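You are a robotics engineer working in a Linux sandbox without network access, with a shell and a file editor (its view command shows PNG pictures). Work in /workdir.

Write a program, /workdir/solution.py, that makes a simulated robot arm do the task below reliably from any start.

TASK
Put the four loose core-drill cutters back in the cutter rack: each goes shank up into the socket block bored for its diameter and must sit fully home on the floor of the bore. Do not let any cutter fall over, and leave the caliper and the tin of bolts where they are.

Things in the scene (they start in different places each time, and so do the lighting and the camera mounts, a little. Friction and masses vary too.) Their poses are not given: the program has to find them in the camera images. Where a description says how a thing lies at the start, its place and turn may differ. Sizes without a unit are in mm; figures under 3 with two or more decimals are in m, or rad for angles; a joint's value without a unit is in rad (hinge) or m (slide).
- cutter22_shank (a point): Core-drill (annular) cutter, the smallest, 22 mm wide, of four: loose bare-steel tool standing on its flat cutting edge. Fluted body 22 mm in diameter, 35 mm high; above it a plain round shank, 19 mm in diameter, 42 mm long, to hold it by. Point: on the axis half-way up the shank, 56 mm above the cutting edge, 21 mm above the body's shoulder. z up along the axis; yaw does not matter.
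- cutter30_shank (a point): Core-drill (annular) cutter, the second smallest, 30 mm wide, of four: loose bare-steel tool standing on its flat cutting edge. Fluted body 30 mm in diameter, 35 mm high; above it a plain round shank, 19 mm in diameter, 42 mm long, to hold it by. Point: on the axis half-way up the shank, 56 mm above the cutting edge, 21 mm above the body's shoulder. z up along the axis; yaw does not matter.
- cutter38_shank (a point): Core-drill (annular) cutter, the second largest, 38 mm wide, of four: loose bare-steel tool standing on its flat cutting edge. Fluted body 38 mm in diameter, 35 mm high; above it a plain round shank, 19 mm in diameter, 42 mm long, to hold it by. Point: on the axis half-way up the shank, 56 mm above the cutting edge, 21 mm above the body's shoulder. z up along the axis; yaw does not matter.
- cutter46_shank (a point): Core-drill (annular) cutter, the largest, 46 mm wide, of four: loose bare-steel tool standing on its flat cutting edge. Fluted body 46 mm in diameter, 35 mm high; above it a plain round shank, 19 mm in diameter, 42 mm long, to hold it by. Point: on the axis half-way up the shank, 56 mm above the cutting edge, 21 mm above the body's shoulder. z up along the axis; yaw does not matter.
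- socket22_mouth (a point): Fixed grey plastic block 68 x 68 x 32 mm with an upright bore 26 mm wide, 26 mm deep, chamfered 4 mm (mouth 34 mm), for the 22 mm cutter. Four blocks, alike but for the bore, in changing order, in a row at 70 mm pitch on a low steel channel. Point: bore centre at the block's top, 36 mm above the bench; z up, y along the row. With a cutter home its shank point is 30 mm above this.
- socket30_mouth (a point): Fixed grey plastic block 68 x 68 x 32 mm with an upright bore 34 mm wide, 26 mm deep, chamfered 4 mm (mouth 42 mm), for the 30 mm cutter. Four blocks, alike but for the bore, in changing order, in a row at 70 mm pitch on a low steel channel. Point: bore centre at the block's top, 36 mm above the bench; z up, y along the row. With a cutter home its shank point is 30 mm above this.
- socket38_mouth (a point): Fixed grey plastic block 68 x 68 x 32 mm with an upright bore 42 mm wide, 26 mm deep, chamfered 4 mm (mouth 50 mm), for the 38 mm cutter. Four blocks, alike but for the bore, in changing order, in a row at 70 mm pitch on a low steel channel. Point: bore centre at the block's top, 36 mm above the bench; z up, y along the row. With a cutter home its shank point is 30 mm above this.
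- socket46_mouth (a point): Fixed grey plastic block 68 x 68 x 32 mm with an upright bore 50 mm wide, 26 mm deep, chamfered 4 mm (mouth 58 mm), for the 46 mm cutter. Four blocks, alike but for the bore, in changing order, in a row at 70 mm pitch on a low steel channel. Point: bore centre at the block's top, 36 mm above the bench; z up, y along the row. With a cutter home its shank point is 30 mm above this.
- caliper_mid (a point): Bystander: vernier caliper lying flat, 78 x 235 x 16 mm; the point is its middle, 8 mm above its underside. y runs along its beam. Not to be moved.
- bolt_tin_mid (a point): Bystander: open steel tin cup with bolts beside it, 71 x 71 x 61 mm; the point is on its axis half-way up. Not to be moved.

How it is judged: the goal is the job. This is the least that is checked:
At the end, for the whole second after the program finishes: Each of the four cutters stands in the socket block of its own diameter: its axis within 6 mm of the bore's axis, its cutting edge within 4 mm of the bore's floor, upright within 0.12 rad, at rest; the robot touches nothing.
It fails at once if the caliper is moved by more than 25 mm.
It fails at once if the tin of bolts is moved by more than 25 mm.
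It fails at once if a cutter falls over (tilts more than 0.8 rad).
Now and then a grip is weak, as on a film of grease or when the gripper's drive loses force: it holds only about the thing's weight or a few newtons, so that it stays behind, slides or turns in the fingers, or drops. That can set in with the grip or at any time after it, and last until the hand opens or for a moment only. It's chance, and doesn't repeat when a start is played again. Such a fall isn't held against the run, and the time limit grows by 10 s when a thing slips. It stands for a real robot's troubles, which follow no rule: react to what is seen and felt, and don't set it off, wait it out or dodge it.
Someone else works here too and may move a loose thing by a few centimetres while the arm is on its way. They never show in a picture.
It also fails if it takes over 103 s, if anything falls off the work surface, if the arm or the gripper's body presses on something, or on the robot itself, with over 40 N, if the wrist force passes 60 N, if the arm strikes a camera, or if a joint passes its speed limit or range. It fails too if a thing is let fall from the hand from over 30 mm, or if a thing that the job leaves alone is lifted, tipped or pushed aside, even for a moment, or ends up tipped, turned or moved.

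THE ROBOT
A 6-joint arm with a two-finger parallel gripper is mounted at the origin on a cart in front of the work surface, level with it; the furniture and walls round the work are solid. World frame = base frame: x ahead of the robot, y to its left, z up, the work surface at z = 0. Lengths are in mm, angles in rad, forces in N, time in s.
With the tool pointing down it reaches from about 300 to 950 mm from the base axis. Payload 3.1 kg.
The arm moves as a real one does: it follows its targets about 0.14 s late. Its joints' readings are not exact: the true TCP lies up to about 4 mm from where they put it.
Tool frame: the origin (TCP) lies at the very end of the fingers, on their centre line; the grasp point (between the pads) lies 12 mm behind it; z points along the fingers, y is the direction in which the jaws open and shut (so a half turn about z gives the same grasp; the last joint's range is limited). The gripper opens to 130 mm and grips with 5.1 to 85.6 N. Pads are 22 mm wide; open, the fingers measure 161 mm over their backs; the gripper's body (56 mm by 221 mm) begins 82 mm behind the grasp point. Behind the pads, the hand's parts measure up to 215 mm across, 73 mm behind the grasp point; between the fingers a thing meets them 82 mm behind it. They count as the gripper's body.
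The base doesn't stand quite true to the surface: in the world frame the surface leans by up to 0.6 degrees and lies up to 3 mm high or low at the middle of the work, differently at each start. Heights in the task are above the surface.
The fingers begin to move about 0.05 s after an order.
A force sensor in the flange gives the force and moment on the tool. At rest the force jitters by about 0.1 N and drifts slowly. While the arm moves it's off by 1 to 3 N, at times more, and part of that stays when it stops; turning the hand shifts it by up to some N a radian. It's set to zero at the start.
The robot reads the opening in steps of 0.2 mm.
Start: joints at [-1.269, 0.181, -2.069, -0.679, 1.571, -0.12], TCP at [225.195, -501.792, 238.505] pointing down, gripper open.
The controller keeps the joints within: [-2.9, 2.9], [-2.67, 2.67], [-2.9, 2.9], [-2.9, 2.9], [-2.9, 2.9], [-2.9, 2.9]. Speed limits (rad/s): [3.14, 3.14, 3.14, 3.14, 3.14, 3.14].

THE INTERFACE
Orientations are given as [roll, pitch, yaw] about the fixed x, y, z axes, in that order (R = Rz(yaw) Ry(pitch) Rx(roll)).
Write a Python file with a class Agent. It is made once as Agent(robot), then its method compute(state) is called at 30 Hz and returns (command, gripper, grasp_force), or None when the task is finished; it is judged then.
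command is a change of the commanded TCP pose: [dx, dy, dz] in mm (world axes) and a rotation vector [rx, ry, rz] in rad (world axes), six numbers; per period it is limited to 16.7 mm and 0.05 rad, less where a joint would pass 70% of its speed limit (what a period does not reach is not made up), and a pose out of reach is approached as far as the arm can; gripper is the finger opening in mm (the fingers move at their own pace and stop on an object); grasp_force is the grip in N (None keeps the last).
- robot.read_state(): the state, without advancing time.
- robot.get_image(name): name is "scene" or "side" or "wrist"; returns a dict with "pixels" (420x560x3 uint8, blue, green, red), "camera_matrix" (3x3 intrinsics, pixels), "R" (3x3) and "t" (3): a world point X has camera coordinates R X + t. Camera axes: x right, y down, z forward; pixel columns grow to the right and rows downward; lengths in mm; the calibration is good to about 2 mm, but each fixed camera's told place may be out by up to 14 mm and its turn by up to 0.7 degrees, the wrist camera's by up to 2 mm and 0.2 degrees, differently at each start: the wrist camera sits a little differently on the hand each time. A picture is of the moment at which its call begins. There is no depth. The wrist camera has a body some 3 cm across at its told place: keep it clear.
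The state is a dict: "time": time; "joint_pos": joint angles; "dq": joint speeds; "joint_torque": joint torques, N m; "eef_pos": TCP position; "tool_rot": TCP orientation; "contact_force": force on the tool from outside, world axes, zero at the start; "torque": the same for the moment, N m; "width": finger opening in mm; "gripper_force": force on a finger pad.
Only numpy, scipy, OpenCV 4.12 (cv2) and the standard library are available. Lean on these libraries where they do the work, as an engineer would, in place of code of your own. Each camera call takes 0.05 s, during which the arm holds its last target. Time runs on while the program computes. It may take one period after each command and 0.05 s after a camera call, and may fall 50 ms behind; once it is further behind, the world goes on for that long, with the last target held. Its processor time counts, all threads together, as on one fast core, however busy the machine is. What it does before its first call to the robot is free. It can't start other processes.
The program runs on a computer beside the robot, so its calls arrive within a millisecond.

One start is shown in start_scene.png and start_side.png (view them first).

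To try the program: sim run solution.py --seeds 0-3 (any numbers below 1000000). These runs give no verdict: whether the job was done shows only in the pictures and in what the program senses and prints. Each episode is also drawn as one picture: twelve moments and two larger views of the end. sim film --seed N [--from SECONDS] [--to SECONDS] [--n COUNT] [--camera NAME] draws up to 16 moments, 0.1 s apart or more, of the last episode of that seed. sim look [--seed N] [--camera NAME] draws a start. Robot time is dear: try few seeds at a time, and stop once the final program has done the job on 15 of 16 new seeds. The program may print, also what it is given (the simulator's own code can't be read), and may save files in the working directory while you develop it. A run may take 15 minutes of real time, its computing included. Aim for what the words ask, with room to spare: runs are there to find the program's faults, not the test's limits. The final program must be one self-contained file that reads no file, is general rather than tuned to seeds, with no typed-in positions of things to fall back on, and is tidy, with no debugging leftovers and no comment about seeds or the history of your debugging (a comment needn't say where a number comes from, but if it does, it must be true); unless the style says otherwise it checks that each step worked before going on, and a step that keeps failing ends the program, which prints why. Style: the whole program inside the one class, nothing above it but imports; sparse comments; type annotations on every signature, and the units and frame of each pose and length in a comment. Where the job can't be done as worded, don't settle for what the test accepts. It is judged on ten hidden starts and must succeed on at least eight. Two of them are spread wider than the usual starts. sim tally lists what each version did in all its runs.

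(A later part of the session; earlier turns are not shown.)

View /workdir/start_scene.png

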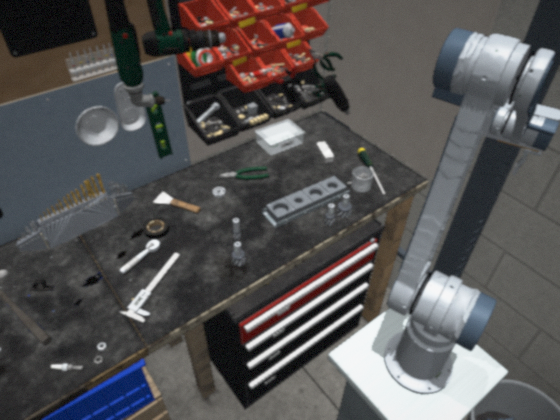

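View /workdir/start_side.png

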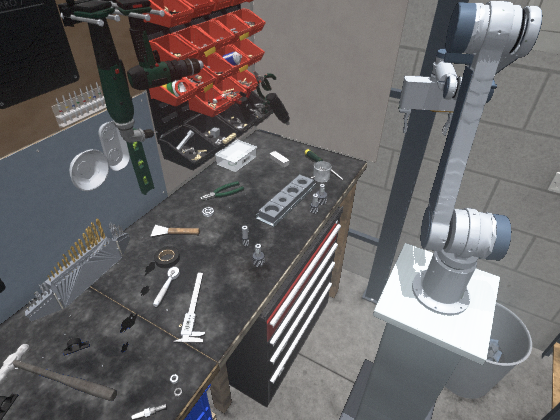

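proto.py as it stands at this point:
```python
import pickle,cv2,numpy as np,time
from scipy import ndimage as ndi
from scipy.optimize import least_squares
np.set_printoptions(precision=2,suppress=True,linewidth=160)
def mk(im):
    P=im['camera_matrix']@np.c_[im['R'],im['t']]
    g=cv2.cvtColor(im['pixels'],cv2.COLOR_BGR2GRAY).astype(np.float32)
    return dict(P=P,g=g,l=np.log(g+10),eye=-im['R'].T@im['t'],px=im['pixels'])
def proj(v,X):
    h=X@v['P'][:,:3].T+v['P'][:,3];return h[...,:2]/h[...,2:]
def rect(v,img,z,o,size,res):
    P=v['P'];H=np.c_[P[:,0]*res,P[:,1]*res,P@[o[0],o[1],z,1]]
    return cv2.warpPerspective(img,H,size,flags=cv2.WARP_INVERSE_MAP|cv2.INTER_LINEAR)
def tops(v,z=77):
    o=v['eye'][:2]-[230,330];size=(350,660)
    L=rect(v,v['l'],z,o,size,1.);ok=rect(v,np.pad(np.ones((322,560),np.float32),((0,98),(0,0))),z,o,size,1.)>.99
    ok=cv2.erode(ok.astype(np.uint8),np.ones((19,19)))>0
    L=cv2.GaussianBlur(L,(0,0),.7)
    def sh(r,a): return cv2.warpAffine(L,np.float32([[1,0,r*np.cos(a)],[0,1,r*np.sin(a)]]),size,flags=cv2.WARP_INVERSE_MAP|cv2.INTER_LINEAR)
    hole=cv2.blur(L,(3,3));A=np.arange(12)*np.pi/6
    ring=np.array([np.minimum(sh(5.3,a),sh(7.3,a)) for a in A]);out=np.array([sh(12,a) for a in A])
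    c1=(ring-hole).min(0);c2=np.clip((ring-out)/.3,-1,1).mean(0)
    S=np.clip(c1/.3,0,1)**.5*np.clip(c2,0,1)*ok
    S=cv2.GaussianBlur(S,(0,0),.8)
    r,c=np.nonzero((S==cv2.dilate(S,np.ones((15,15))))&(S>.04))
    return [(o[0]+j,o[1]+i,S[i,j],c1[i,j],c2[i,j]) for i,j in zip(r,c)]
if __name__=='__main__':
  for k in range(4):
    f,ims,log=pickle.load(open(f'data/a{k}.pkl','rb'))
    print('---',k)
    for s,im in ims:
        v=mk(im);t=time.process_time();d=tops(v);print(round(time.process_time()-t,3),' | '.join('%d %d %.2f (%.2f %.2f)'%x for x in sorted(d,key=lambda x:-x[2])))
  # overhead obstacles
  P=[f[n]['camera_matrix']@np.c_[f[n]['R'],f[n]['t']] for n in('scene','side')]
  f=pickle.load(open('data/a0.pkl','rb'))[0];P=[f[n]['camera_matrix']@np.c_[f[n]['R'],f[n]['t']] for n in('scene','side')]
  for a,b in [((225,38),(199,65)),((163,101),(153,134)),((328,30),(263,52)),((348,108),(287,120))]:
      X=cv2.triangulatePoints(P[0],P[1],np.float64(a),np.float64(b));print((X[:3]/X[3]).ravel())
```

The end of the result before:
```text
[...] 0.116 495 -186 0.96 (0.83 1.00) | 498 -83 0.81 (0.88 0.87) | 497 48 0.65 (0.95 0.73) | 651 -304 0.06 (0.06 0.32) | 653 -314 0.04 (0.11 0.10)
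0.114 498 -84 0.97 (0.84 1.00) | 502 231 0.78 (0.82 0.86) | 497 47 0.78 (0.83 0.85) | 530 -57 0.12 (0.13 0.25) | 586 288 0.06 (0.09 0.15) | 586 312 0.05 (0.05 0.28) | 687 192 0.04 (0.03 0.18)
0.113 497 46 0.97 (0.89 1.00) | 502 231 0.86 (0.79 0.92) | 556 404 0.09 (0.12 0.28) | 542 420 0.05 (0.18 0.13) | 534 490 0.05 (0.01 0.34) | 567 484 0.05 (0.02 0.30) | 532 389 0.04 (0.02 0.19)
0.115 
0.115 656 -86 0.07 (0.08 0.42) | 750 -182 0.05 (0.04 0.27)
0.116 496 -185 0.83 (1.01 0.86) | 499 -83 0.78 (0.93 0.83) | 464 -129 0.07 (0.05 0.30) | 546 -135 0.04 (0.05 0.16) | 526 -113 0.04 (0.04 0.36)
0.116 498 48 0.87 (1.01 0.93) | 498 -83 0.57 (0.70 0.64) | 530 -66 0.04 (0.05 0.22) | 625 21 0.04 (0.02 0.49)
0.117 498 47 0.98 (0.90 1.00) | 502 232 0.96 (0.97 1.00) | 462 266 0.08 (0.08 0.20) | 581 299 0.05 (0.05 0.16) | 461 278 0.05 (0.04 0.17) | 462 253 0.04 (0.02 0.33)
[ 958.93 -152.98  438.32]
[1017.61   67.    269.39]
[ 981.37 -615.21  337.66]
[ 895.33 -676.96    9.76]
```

```bash
cd /workdir; cat > proto2.py <<'E'
from proto import *
from scipy.optimize import linear_sum_assignment
def samp(v,X,key='l'):
    uv=proj(v,X).astype(np.float32)
    sh=uv.shape[:-1];uv=uv.reshape(-1,sh[-1],2)
    out=cv2.remap(v[key][:326],uv,None,cv2.INTER_LINEAR,borderMode=cv2.BORDER_CONSTANT,borderValue=np.nan)
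    return out.reshape(sh)
def back(v,uv,z):
    d=np.linalg.solve(v['P'][:,:3],np.c_[np.atleast_2d(uv),np.ones(len(np.atleast_2d(uv)))].T).T
    return v['eye']+d*((z-v['eye'][2])/d[:,2])[:,None]
A=np.arange(48)*np.pi/24;D=np.c_[np.cos(A),np.sin(A),0*A]
def edges(v,c,r,w,sign):
    rr=r+np.arange(-w,w+.01,.25)
    p=samp(v,c+D[:,None]*rr[None,:,None],'g')
    g=sign*ndi.gaussian_filter1d(p,1.5,axis=1,order=1,mode='nearest')*4
    g=np.nan_to_num(g);i=g[:,1:-1].argmax(1)+1;k=np.arange(48)
    a,b,c_=g[k,i-1],g[k,i],g[k,i+1];ok=(b>3)&(b>a)&(b>c_)
    r=rr[i]+.125*(a-c_)/np.minimum(a-2*b+c_,-1e-6)
    return (c+D*r[:,None])[ok]
def fit(pts,c,r):
    s=least_squares(lambda q:np.linalg.norm(pts[:,:2]-q[:2],axis=1)-q[2],[c[0],c[1],r],loss='cauchy',f_scale=.2);return s.x,np.median(abs(s.fun))
def tri(obs):
    M=np.zeros((3,3));b=np.zeros(3)
    for v,p in obs:
        d=p-v['eye'];n=np.linalg.norm(d);d/=n;Q=(np.eye(3)-np.outer(d,d))/n**2;M+=Q;b+=Q@p
    return np.linalg.solve(M,b)
if __name__=='__main__':
  tiles=[]
  for k in range(4):
    f,ims,log=pickle.load(open(f'data/a{k}.pkl','rb'));print('---',k)
    cl=[]
    for s,im in ims:
        v=mk(im)
        for x,y,S,*_ in tops(v):
            if S<.35: continue
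            c=np.array([x,y,77.]);h,_=fit(edges(v,c,3,1.8,1),c,3);c[:2]=h[:2]
            for C in cl:
                if np.linalg.norm(C[0][1]-c)<9: C.append((v,c));break
            else: cl.append([(v,c)])
    for C in cl:
        if len(C)<2: continue
        X=tri(C);print(X,len(C))
        row=[]
        for v,c in C:
            c=back(v,proj(v,c),X[2])[0];h,e1=fit(edges(v,c,3,1.5,1),c,3);o,e2=fit(edges(v,c,9.3,1.5,-1),c,9.3)
            print('    hole',h-np.r_[X[:2],0],'%.2f'%e1,'outer',o-np.r_[X[:2],0],'%.2f'%e2)
            row.append(rect(v,v['px'],X[2]-42,c[:2]-35,(210,210),1/3))
        tiles.append(np.vstack((row+[row[0]*0]*4)[:4]))
  cv2.imwrite('m.png',np.vstack([np.hstack(tiles[:8]),np.hstack(tiles[-8:])]))
E
python3 proto2.py
```

View /workdir/m.png

```text
--- 0
[ 501.9  -286.53   79.86] 3
    hole [-0.8   0.01  3.15] 0.10 outer [-1.07  0.04  9.26] 0.21
    hole [-0.2  -0.14  2.72] 0.13 outer [-0.02  0.02  9.61] 0.13
    hole [0.51 0.1  3.02] 0.02 outer [ 0.29 -0.01  9.28] 0.19
[537.65 -90.95  80.09] 5
    hole [-1.42  0.62  3.2 ] 0.05 outer [-1.32  0.38  9.41] 0.09
    hole [-0.36 -0.14  2.96] 0.05 outer [-0.73 -0.13  9.21] 0.19
    hole [ 0.29 -0.11  2.87] 0.06 outer [ 0.35 -0.48  9.38] 0.21
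    hole [-0.17 -0.2   3.17] 0.06 outer [-0.14 -0.24  9.41] 0.07
    hole [0.79 0.18 3.06] 0.07 outer [0.72 0.11 9.53] 0.09
[529.34 172.04  81.86] 3
    hole [-0.87 -0.12  2.98] 0.07 outer [-0.67 -0.16  9.57] 0.12
    hole [-0.04 -0.2   2.94] 0.07 outer [-0.55 -0.43  9.16] 0.13
    hole [0.39 0.15 3.1 ] 0.04 outer [0.3  0.04 9.42] 0.14
[498.15 255.39  82.06] 3
    hole [-0.95  0.2   3.01] 0.08 outer [-0.69  0.06  9.58] 0.12
    hole [-0.32  0.01  3.01] 0.08 outer [-0.58  0.12  9.31] 0.20
    hole [ 0.53 -0.06  3.06] 0.02 outer [0.26 0.07 9.26] 0.09
--- 1
[ 526.4  -304.26   75.77] 3
    hole [-0.86 -0.22  3.22] 0.07 outer [-1.09 -0.45  9.01] 0.17
    hole [-0.3  -0.42  3.27] 0.11 outer [-0.04 -0.18  9.25] 0.12
    hole [0.55 0.29 3.08] 0.03 outer [0.37 0.09 9.21] 0.10
[ 510.36 -111.28   74.76] 5
    hole [-1.32  0.65  3.18] 0.07 outer [-1.27  0.4   9.42] 0.07
    hole [-0.52 -0.27  3.31] 0.09 outer [-0.96  0.16  9.19] 0.11
    hole [-0.22 -0.66  3.33] 0.08 outer [-0.15 -0.4   9.29] 0.12
    hole [ 0.13 -0.25  3.04] 0.05 outer [-0.03 -0.07  9.16] 0.10
    hole [0.79 0.42 3.06] 0.06 outer [0.6  0.07 9.27] 0.10
[567.78 157.14  76.47] 4
    hole [-0.46 -0.45  3.05] 0.06 outer [-0.89 -0.11  9.03] 0.23
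    hole [-0.1  -0.07  2.96] 0.05 outer [-0.12 -0.34  9.15] 0.23
    hole [-0.57  0.13  3.52] 0.06 outer [-0.15 -0.18  9.28] 0.09
    hole [0.4  0.28 3.26] 0.06 outer [0.33 0.33 9.52] 0.07
[560.52 198.87  76.99] 3
    hole [-0.71 -0.28  3.42] 0.05 outer [-0.66 -0.15  8.77] 0.21
    hole [-0.04 -0.17  3.04] 0.07 outer [-0.42 -0.49  9.05] 0.21
    hole [0.3  0.17 3.3 ] 0.06 outer [0.34 0.18 9.48] 0.12
--- 2
[ 522.88 -145.44   76.3 ] 5
    hole [-0.81  0.02  3.37] 0.07 outer [-0.63  0.01  9.09] 0.16
    hole [-0.31 -0.32  3.08] 0.09 outer [-0.31 -0.49  9.09] 0.16
    hole [-0.26 -0.65  2.88] 0.10 outer [-0.23 -0.7   9.32] 0.12
    hole [0.1  0.06 3.54] 0.06 outer [ 0.29 -0.19  9.19] 0.10
    hole [0.55 0.49 2.81] 0.12 outer [0.53 0.58 9.44] 0.08
[549.34 -95.5   76.94] 3
    hole [-0.28 -0.07  3.41] 0.07 outer [-0.17 -0.11  8.99] 0.11
    hole [0.09 0.11 3.14] 0.04 outer [0.22 0.27 9.37] 0.12
    hole [ 0.15 -0.07  2.8 ] 0.14 outer [ 0.77 -0.05  9.26] 0.16
[562.14  76.81  77.31] 5
    hole [-0.61 -0.3   3.33] 0.06 outer [-0.52 -0.44  9.19] 0.13
    hole [-0.34 -0.16  3.07] 0.06 outer [-0.23 -0.11  9.4 ] 0.12
    hole [-0.29 -0.77  2.86] 0.10 outer [-0.29 -0.63  9.59] 0.09
    hole [0.24 0.13 3.48] 0.04 outer [ 0.31 -0.22  9.32] 0.09
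    hole [0.3  0.44 2.98] 0.10 outer [0.3  0.43 9.47] 0.07
[527.89 301.67  79.06] 3
    hole [-0.32 -0.65  3.22] 0.05 outer [-0.2  -1.11  9.38] 0.12
    hole [-0.28 -0.14  3.09] 0.10 outer [-0.29 -0.17  9.42] 0.11
    hole [0.28 0.33 3.42] 0.07 outer [ 0.37 -0.15  9.39] 0.07
[ 566.57 -104.09   75.96] 3
    hole [-0.43  0.18  3.2 ] 0.13 outer [-0.21  0.21  9.32] 0.09
    hole [-0.13 -0.08  3.68] 0.03 outer [-0.09 -0.53  9.19] 0.09
    hole [0.25 0.05 3.08] 0.08 outer [0.31 0.06 9.43] 0.08
--- 3
[ 496.45 -185.95   79.5 ] 3
    hole [-0.77  0.01  2.96] 0.09 outer [-0.98  0.06  9.27] 0.10
    hole [-0.35 -0.11  3.11] 0.07 outer [-0.16  0.03  9.39] 0.11
    hole [0.47 0.03 3.14] 0.03 outer [0.38 0.05 9.34] 0.10
[498.66 -83.77  78.04] 5
    hole [-1.34  0.36  2.96] 0.12 outer [-1.24  0.4   9.47] 0.10
    hole [-0.48  0.04  3.05] 0.08 outer [-0.8  -0.18  9.21] 0.16
    hole [ 0.02 -0.84  3.23] 0.09 outer [ 0.09 -0.64  9.35] 0.09
    hole [-0.03 -0.15  3.04] 0.08 outer [-0.11  0.06  9.31] 0.10
    hole [0.78 0.4  3.11] 0.10 outer [0.89 0.14 9.27] 0.08
[498.34  47.76  78.04] 5
    hole [-1.08 -0.06  3.02] 0.12 outer [-1.22  0.04  9.35] 0.21
    hole [-0.3  -0.05  3.09] 0.05 outer [-0.56  0.15  9.21] 0.19
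    hole [-0.14 -0.8   3.15] 0.11 outer [-0.01 -0.66  9.38] 0.14
    hole [0.29 0.08 3.15] 0.03 outer [0.22 0.21 9.39] 0.11
    hole [0.5  0.42 2.98] 0.14 outer [0.6  0.29 9.39] 0.09
[502.48 231.71  77.42] 3
    hole [-0.68 -0.23  2.97] 0.08 outer [-0.82 -0.04  9.26] 0.11
    hole [-0.29 -0.29  3.13] 0.07 outer [-0.53 -0.22  9.3 ] 0.11
    hole [0.38 0.24 3.13] 0.05 outer [0.37 0.29 9.42] 0.08
```

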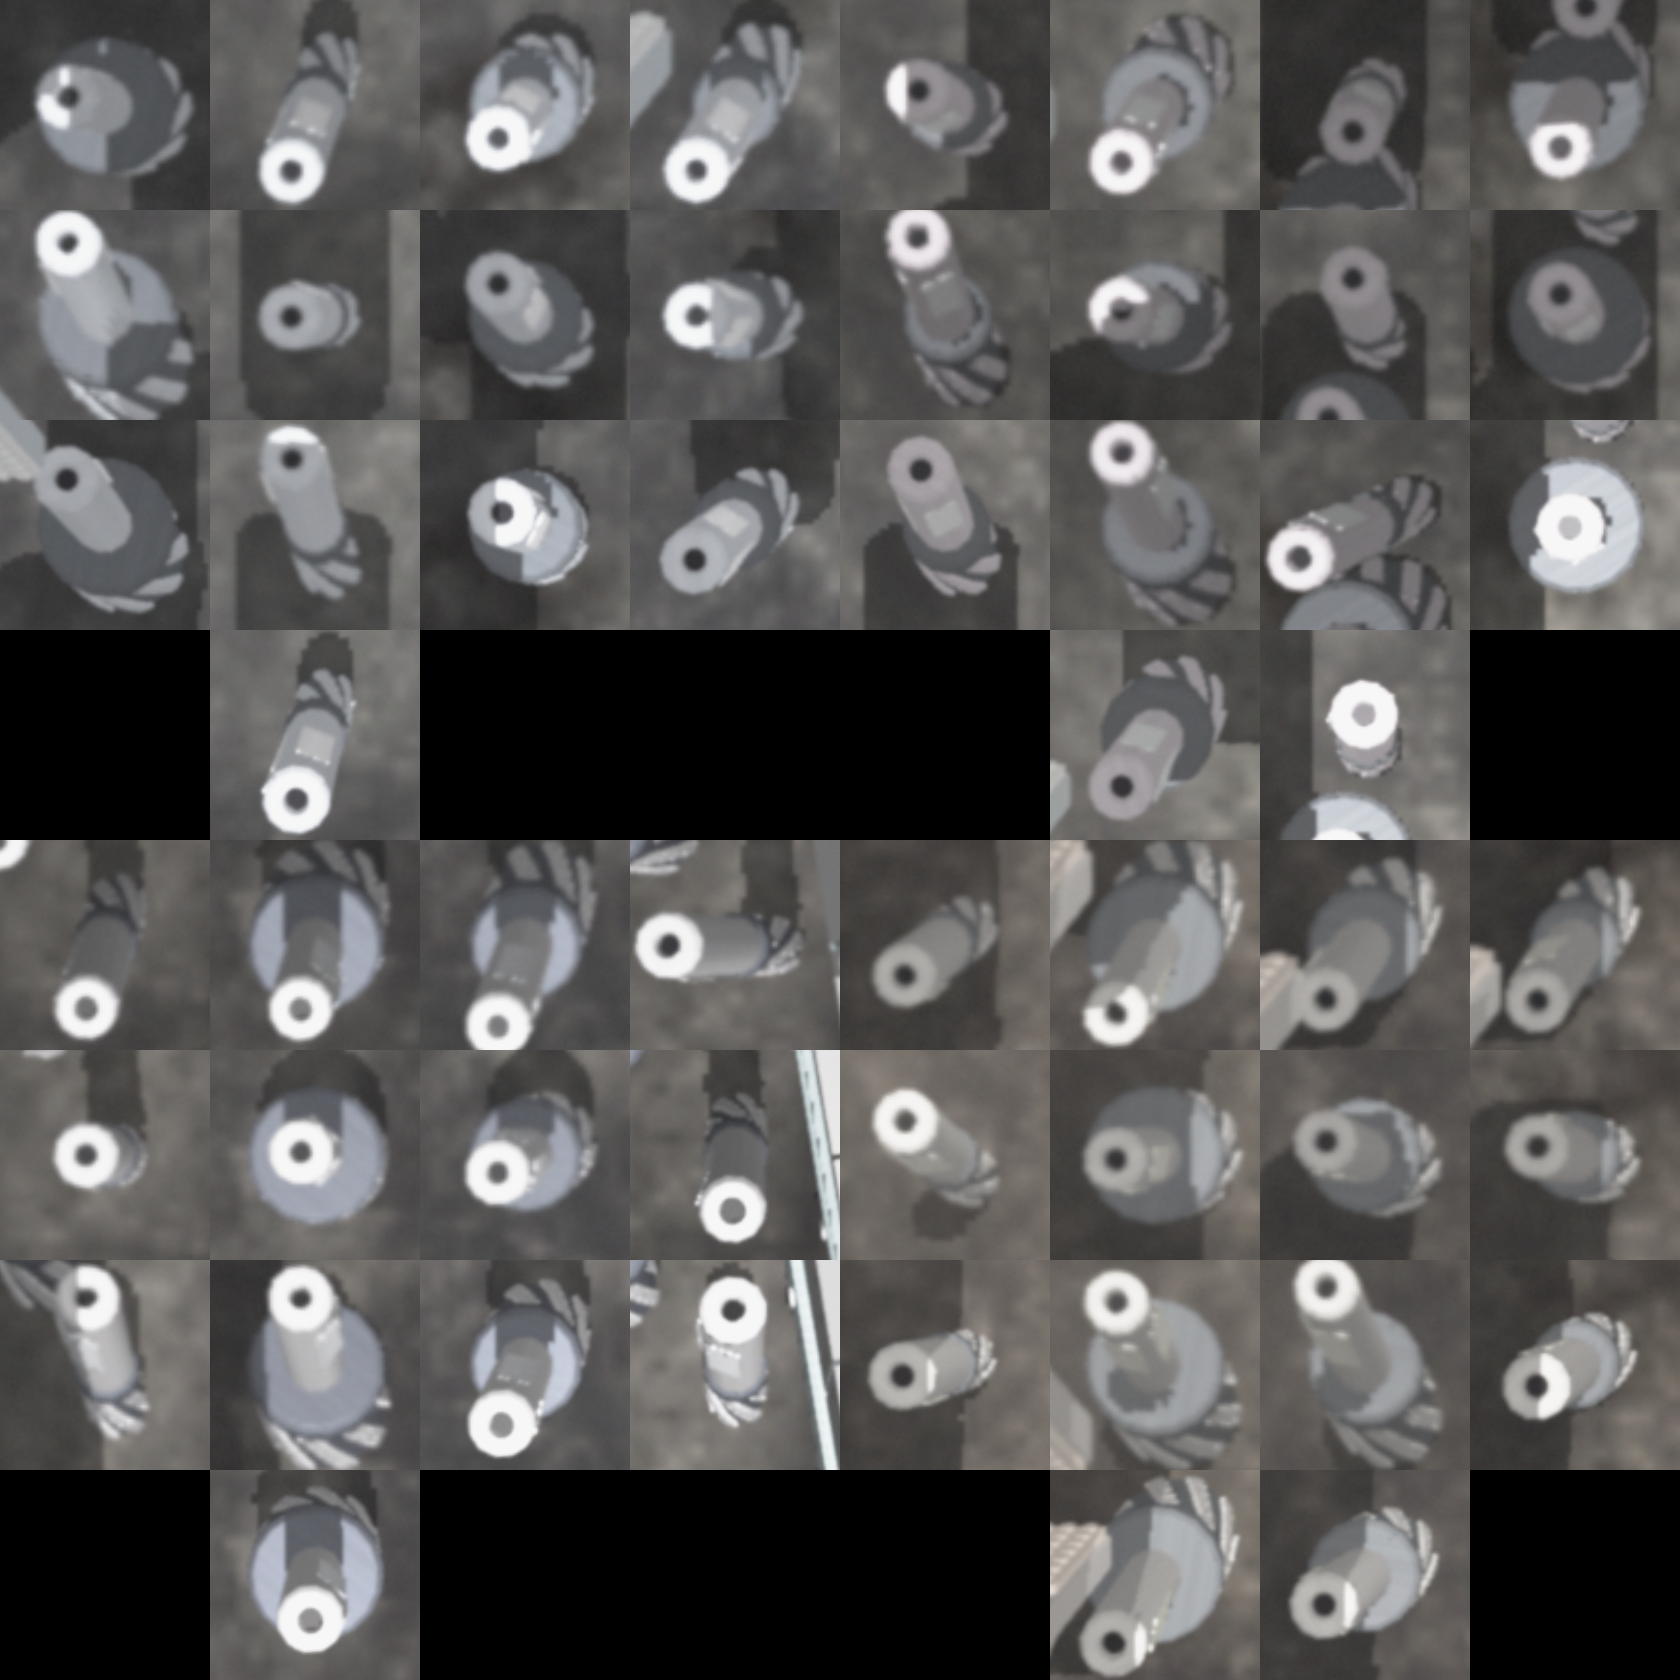

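```bash
cd /workdir; cat > proto3.py <<'E'
from proto2 import *
def rim(v,c,radii,hide=None):
    rr=np.asarray(radii)[:,None]+np.arange(-1.2,1.21,.6)
    X=c+D[None,None]*rr[...,None,None]
    T=np.c_[-D[:,1],D[:,0],D[:,2]]
    e=max(.6,np.linalg.norm(c-v['eye'])/400)
    gr=abs(samp(v,X+e*D)-samp(v,X-e*D));gt=abs(samp(v,X+e*T)-samp(v,X-e*T))
    s=np.clip((gr-2*gt)/.12,0,1).max(1)
    if hide is not None:
        t=back(v,proj(v,c+[0,0,42]),c[2])[0]-c;Y=X[:,2]-c
        u=np.clip(Y@t/(t@t+1e-9),0,1);s[np.linalg.norm(Y-u[...,None]*t,axis=-1)<10.3+2*u]=np.nan
    return s
def ringmaps(v,z,o,size,res,radii):
    L=rect(v,v['l'],z,o,size,res);m=np.zeros((420,560),np.float32);m[:245]=1
    ok=cv2.erode((rect(v,m,z,o,size,res)>.99).astype(np.uint8),np.ones((5,5)))
    gx,gy=cv2.Sobel(L,-1,1,0)/8,cv2.Sobel(L,-1,0,1)/8;n=gx*gx+gy*gy+.02**2
    c,s=(gx*gx-gy*gy)/n*ok,2*gx*gy/n*ok
    out=[]
    for r in radii:
        k=int(r/res+3);y,x=np.mgrid[-k:k+1,-k:k+1].astype(np.float32)*res;a=2*np.arctan2(y,x);w=np.exp(-.5*((np.hypot(x,y)-r)/1.5)**2);w/=w.sum()
        out.append(cv2.filter2D(c,-1,w*np.cos(a))+cv2.filter2D(s,-1,w*np.sin(a)))
    return np.array(out)
if __name__=='__main__':
  tiles=[]
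  for k in range(4):
    f,ims,log=pickle.load(open(f'data/a{k}.pkl','rb'));print('---',k)
    cl=[];V=[mk(im) for s,im in ims]
    for v in V:
        for x,y,S,*_ in tops(v):
            if S<.35: continue
            c=np.array([x,y,77.]);h,_=fit(edges(v,c,3,1.8,1),c,3);c[:2]=h[:2]
            for C in cl:
                if np.linalg.norm(C[0][1]-c)<9: C.append((v,c));break
            else: cl.append([(v,c)])
    for C in cl:
        X=tri(C);print(X,end=' ')
        for v,c in C:
            c=back(v,proj(v,c),X[2])[0]-[0,0,42]
            print(np.nanmean(rim(v,c,[11,14.7,18.7,22.7],1),axis=1),end='')
        print()
    o=(400,-500);size=(225,500);t=time.process_time()
    M=np.max([ringmaps(v,36,o,size,2,[17,21,25,29]).max(0) for v in V],0)
    T=np.max([ringmaps(v,61,o,size,2,[35]).max(0) for v in V],0)
    print(time.process_time()-t,M.max(),T.max())
    tiles+=[M,T]
  cv2.imwrite('m.png',np.clip(np.hstack(tiles)*350,0,255))
E
python3 proto3.py
```

View /workdir/m.png

```text
--- 0
[ 501.9  -286.53   79.86] [0.78 0.08 0.16 0.91][0.37 0.08 0.37 0.8 ][0.97 0.08 0.09 0.76]
[537.65 -90.95  80.09] [0.85 0.31 0.13 0.18][0.98 0.53 0.21 0.21][0.99 0.21 0.12 0.14][0.84 0.17 0.13 0.16][0.99 0.34 0.18 0.07]
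[529.34 172.04  81.86] [0.62 0.56 0.93 0.3 ][1.   0.13 0.86 0.47][0.41 0.39 0.95 0.41]
[498.15 255.39  82.06] [0.77 0.81 0.2  0.16][0.79 0.74 0.4  0.3 ][0.96 0.63 0.15 0.22]
2.963764909 0.8816383 0.7463002
--- 1
[ 526.4  -304.26   75.77] [0.9  0.81 0.37 0.27][0.71 0.99 0.27 0.12][0.85 0.72 0.21 0.21]
[ 510.36 -111.28   74.76] [0.65 0.72 0.99 0.26][0.91 0.39 0.82 0.37][0.49 0.65 0.97 0.23][0.95 0.1  0.78 0.17][0.96 0.1  0.79 0.22]
[567.78 157.14  76.47] [0.98 0.51 0.33 0.32][0.97 0.34 0.42 0.2 ][0.83 0.27 0.25 0.19][0.78 0.32 0.33 0.14]
[560.52 198.87  76.99] [0.81 0.15 0.35 0.8 ][0.95 0.13 0.14 0.93][0.72 0.28 0.46 0.99]
2.9124406659999993 0.8700906 0.7959436
--- 2
[ 522.88 -145.44   76.3 ] [0.75 0.81 0.33 0.31][0.8  0.79 0.38 0.25][0.87 0.82 0.21 0.14][0.67 0.83 0.35 0.24][0.45 0.88 0.29 0.06]
[549.34 -95.5   76.94] [0.76 0.26 0.14 0.12][0.56 0.52 0.23 0.12][0.87 0.29 0.18 0.21]
[562.14  76.81  77.31] [0.73 0.05 0.78 0.95][0.6  0.16 0.44 0.95][0.32 0.2  0.42 0.9 ][0.59 0.05 0.73 0.98][0.23 0.04 0.27 0.96]
[527.89 301.67  79.06] [0.7  0.67 0.95 0.29][0.41 0.51 0.86 0.39][0.72 0.64 0.9  0.26]
[ 566.57 -104.09   75.96] [0.92 0.25 0.2  0.19][0.75 0.18 0.2  0.13][0.95 0.15 0.21 0.27]
2.920567996000001 0.88589776 0.82395965
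--- 3
[ 496.45 -185.95   79.5 ] [0.87 0.21 0.39 0.16][0.74 0.28 0.23 0.14][0.79 0.3  0.16 0.11]
[498.66 -83.77  78.04] [0.37 0.06 0.42 0.86][0.7  0.16 0.27 0.85][0.38 0.21 0.54 0.99][0.2  0.09 0.28 0.8 ][0.23 0.1  0.34 0.9 ]
[498.34  47.76  78.04] [0.6  0.33 0.86 0.34][0.63 0.45 0.85 0.38][0.45 0.45 0.87 0.25][0.21 0.28 0.92 0.28][0.27 0.45 0.91 0.18]
[502.48 231.71  77.42] [0.52 0.81 0.31 0.28][0.53 0.79 0.5  0.25][0.5  0.95 0.33 0.17]
2.9485177659999984 0.84271866 0.8407382
[ WARN:0@14.349] global loadsave.cpp:1063 imwrite_ Unsupported depth image for selected encoder is fallbacked to CV_8U.
```

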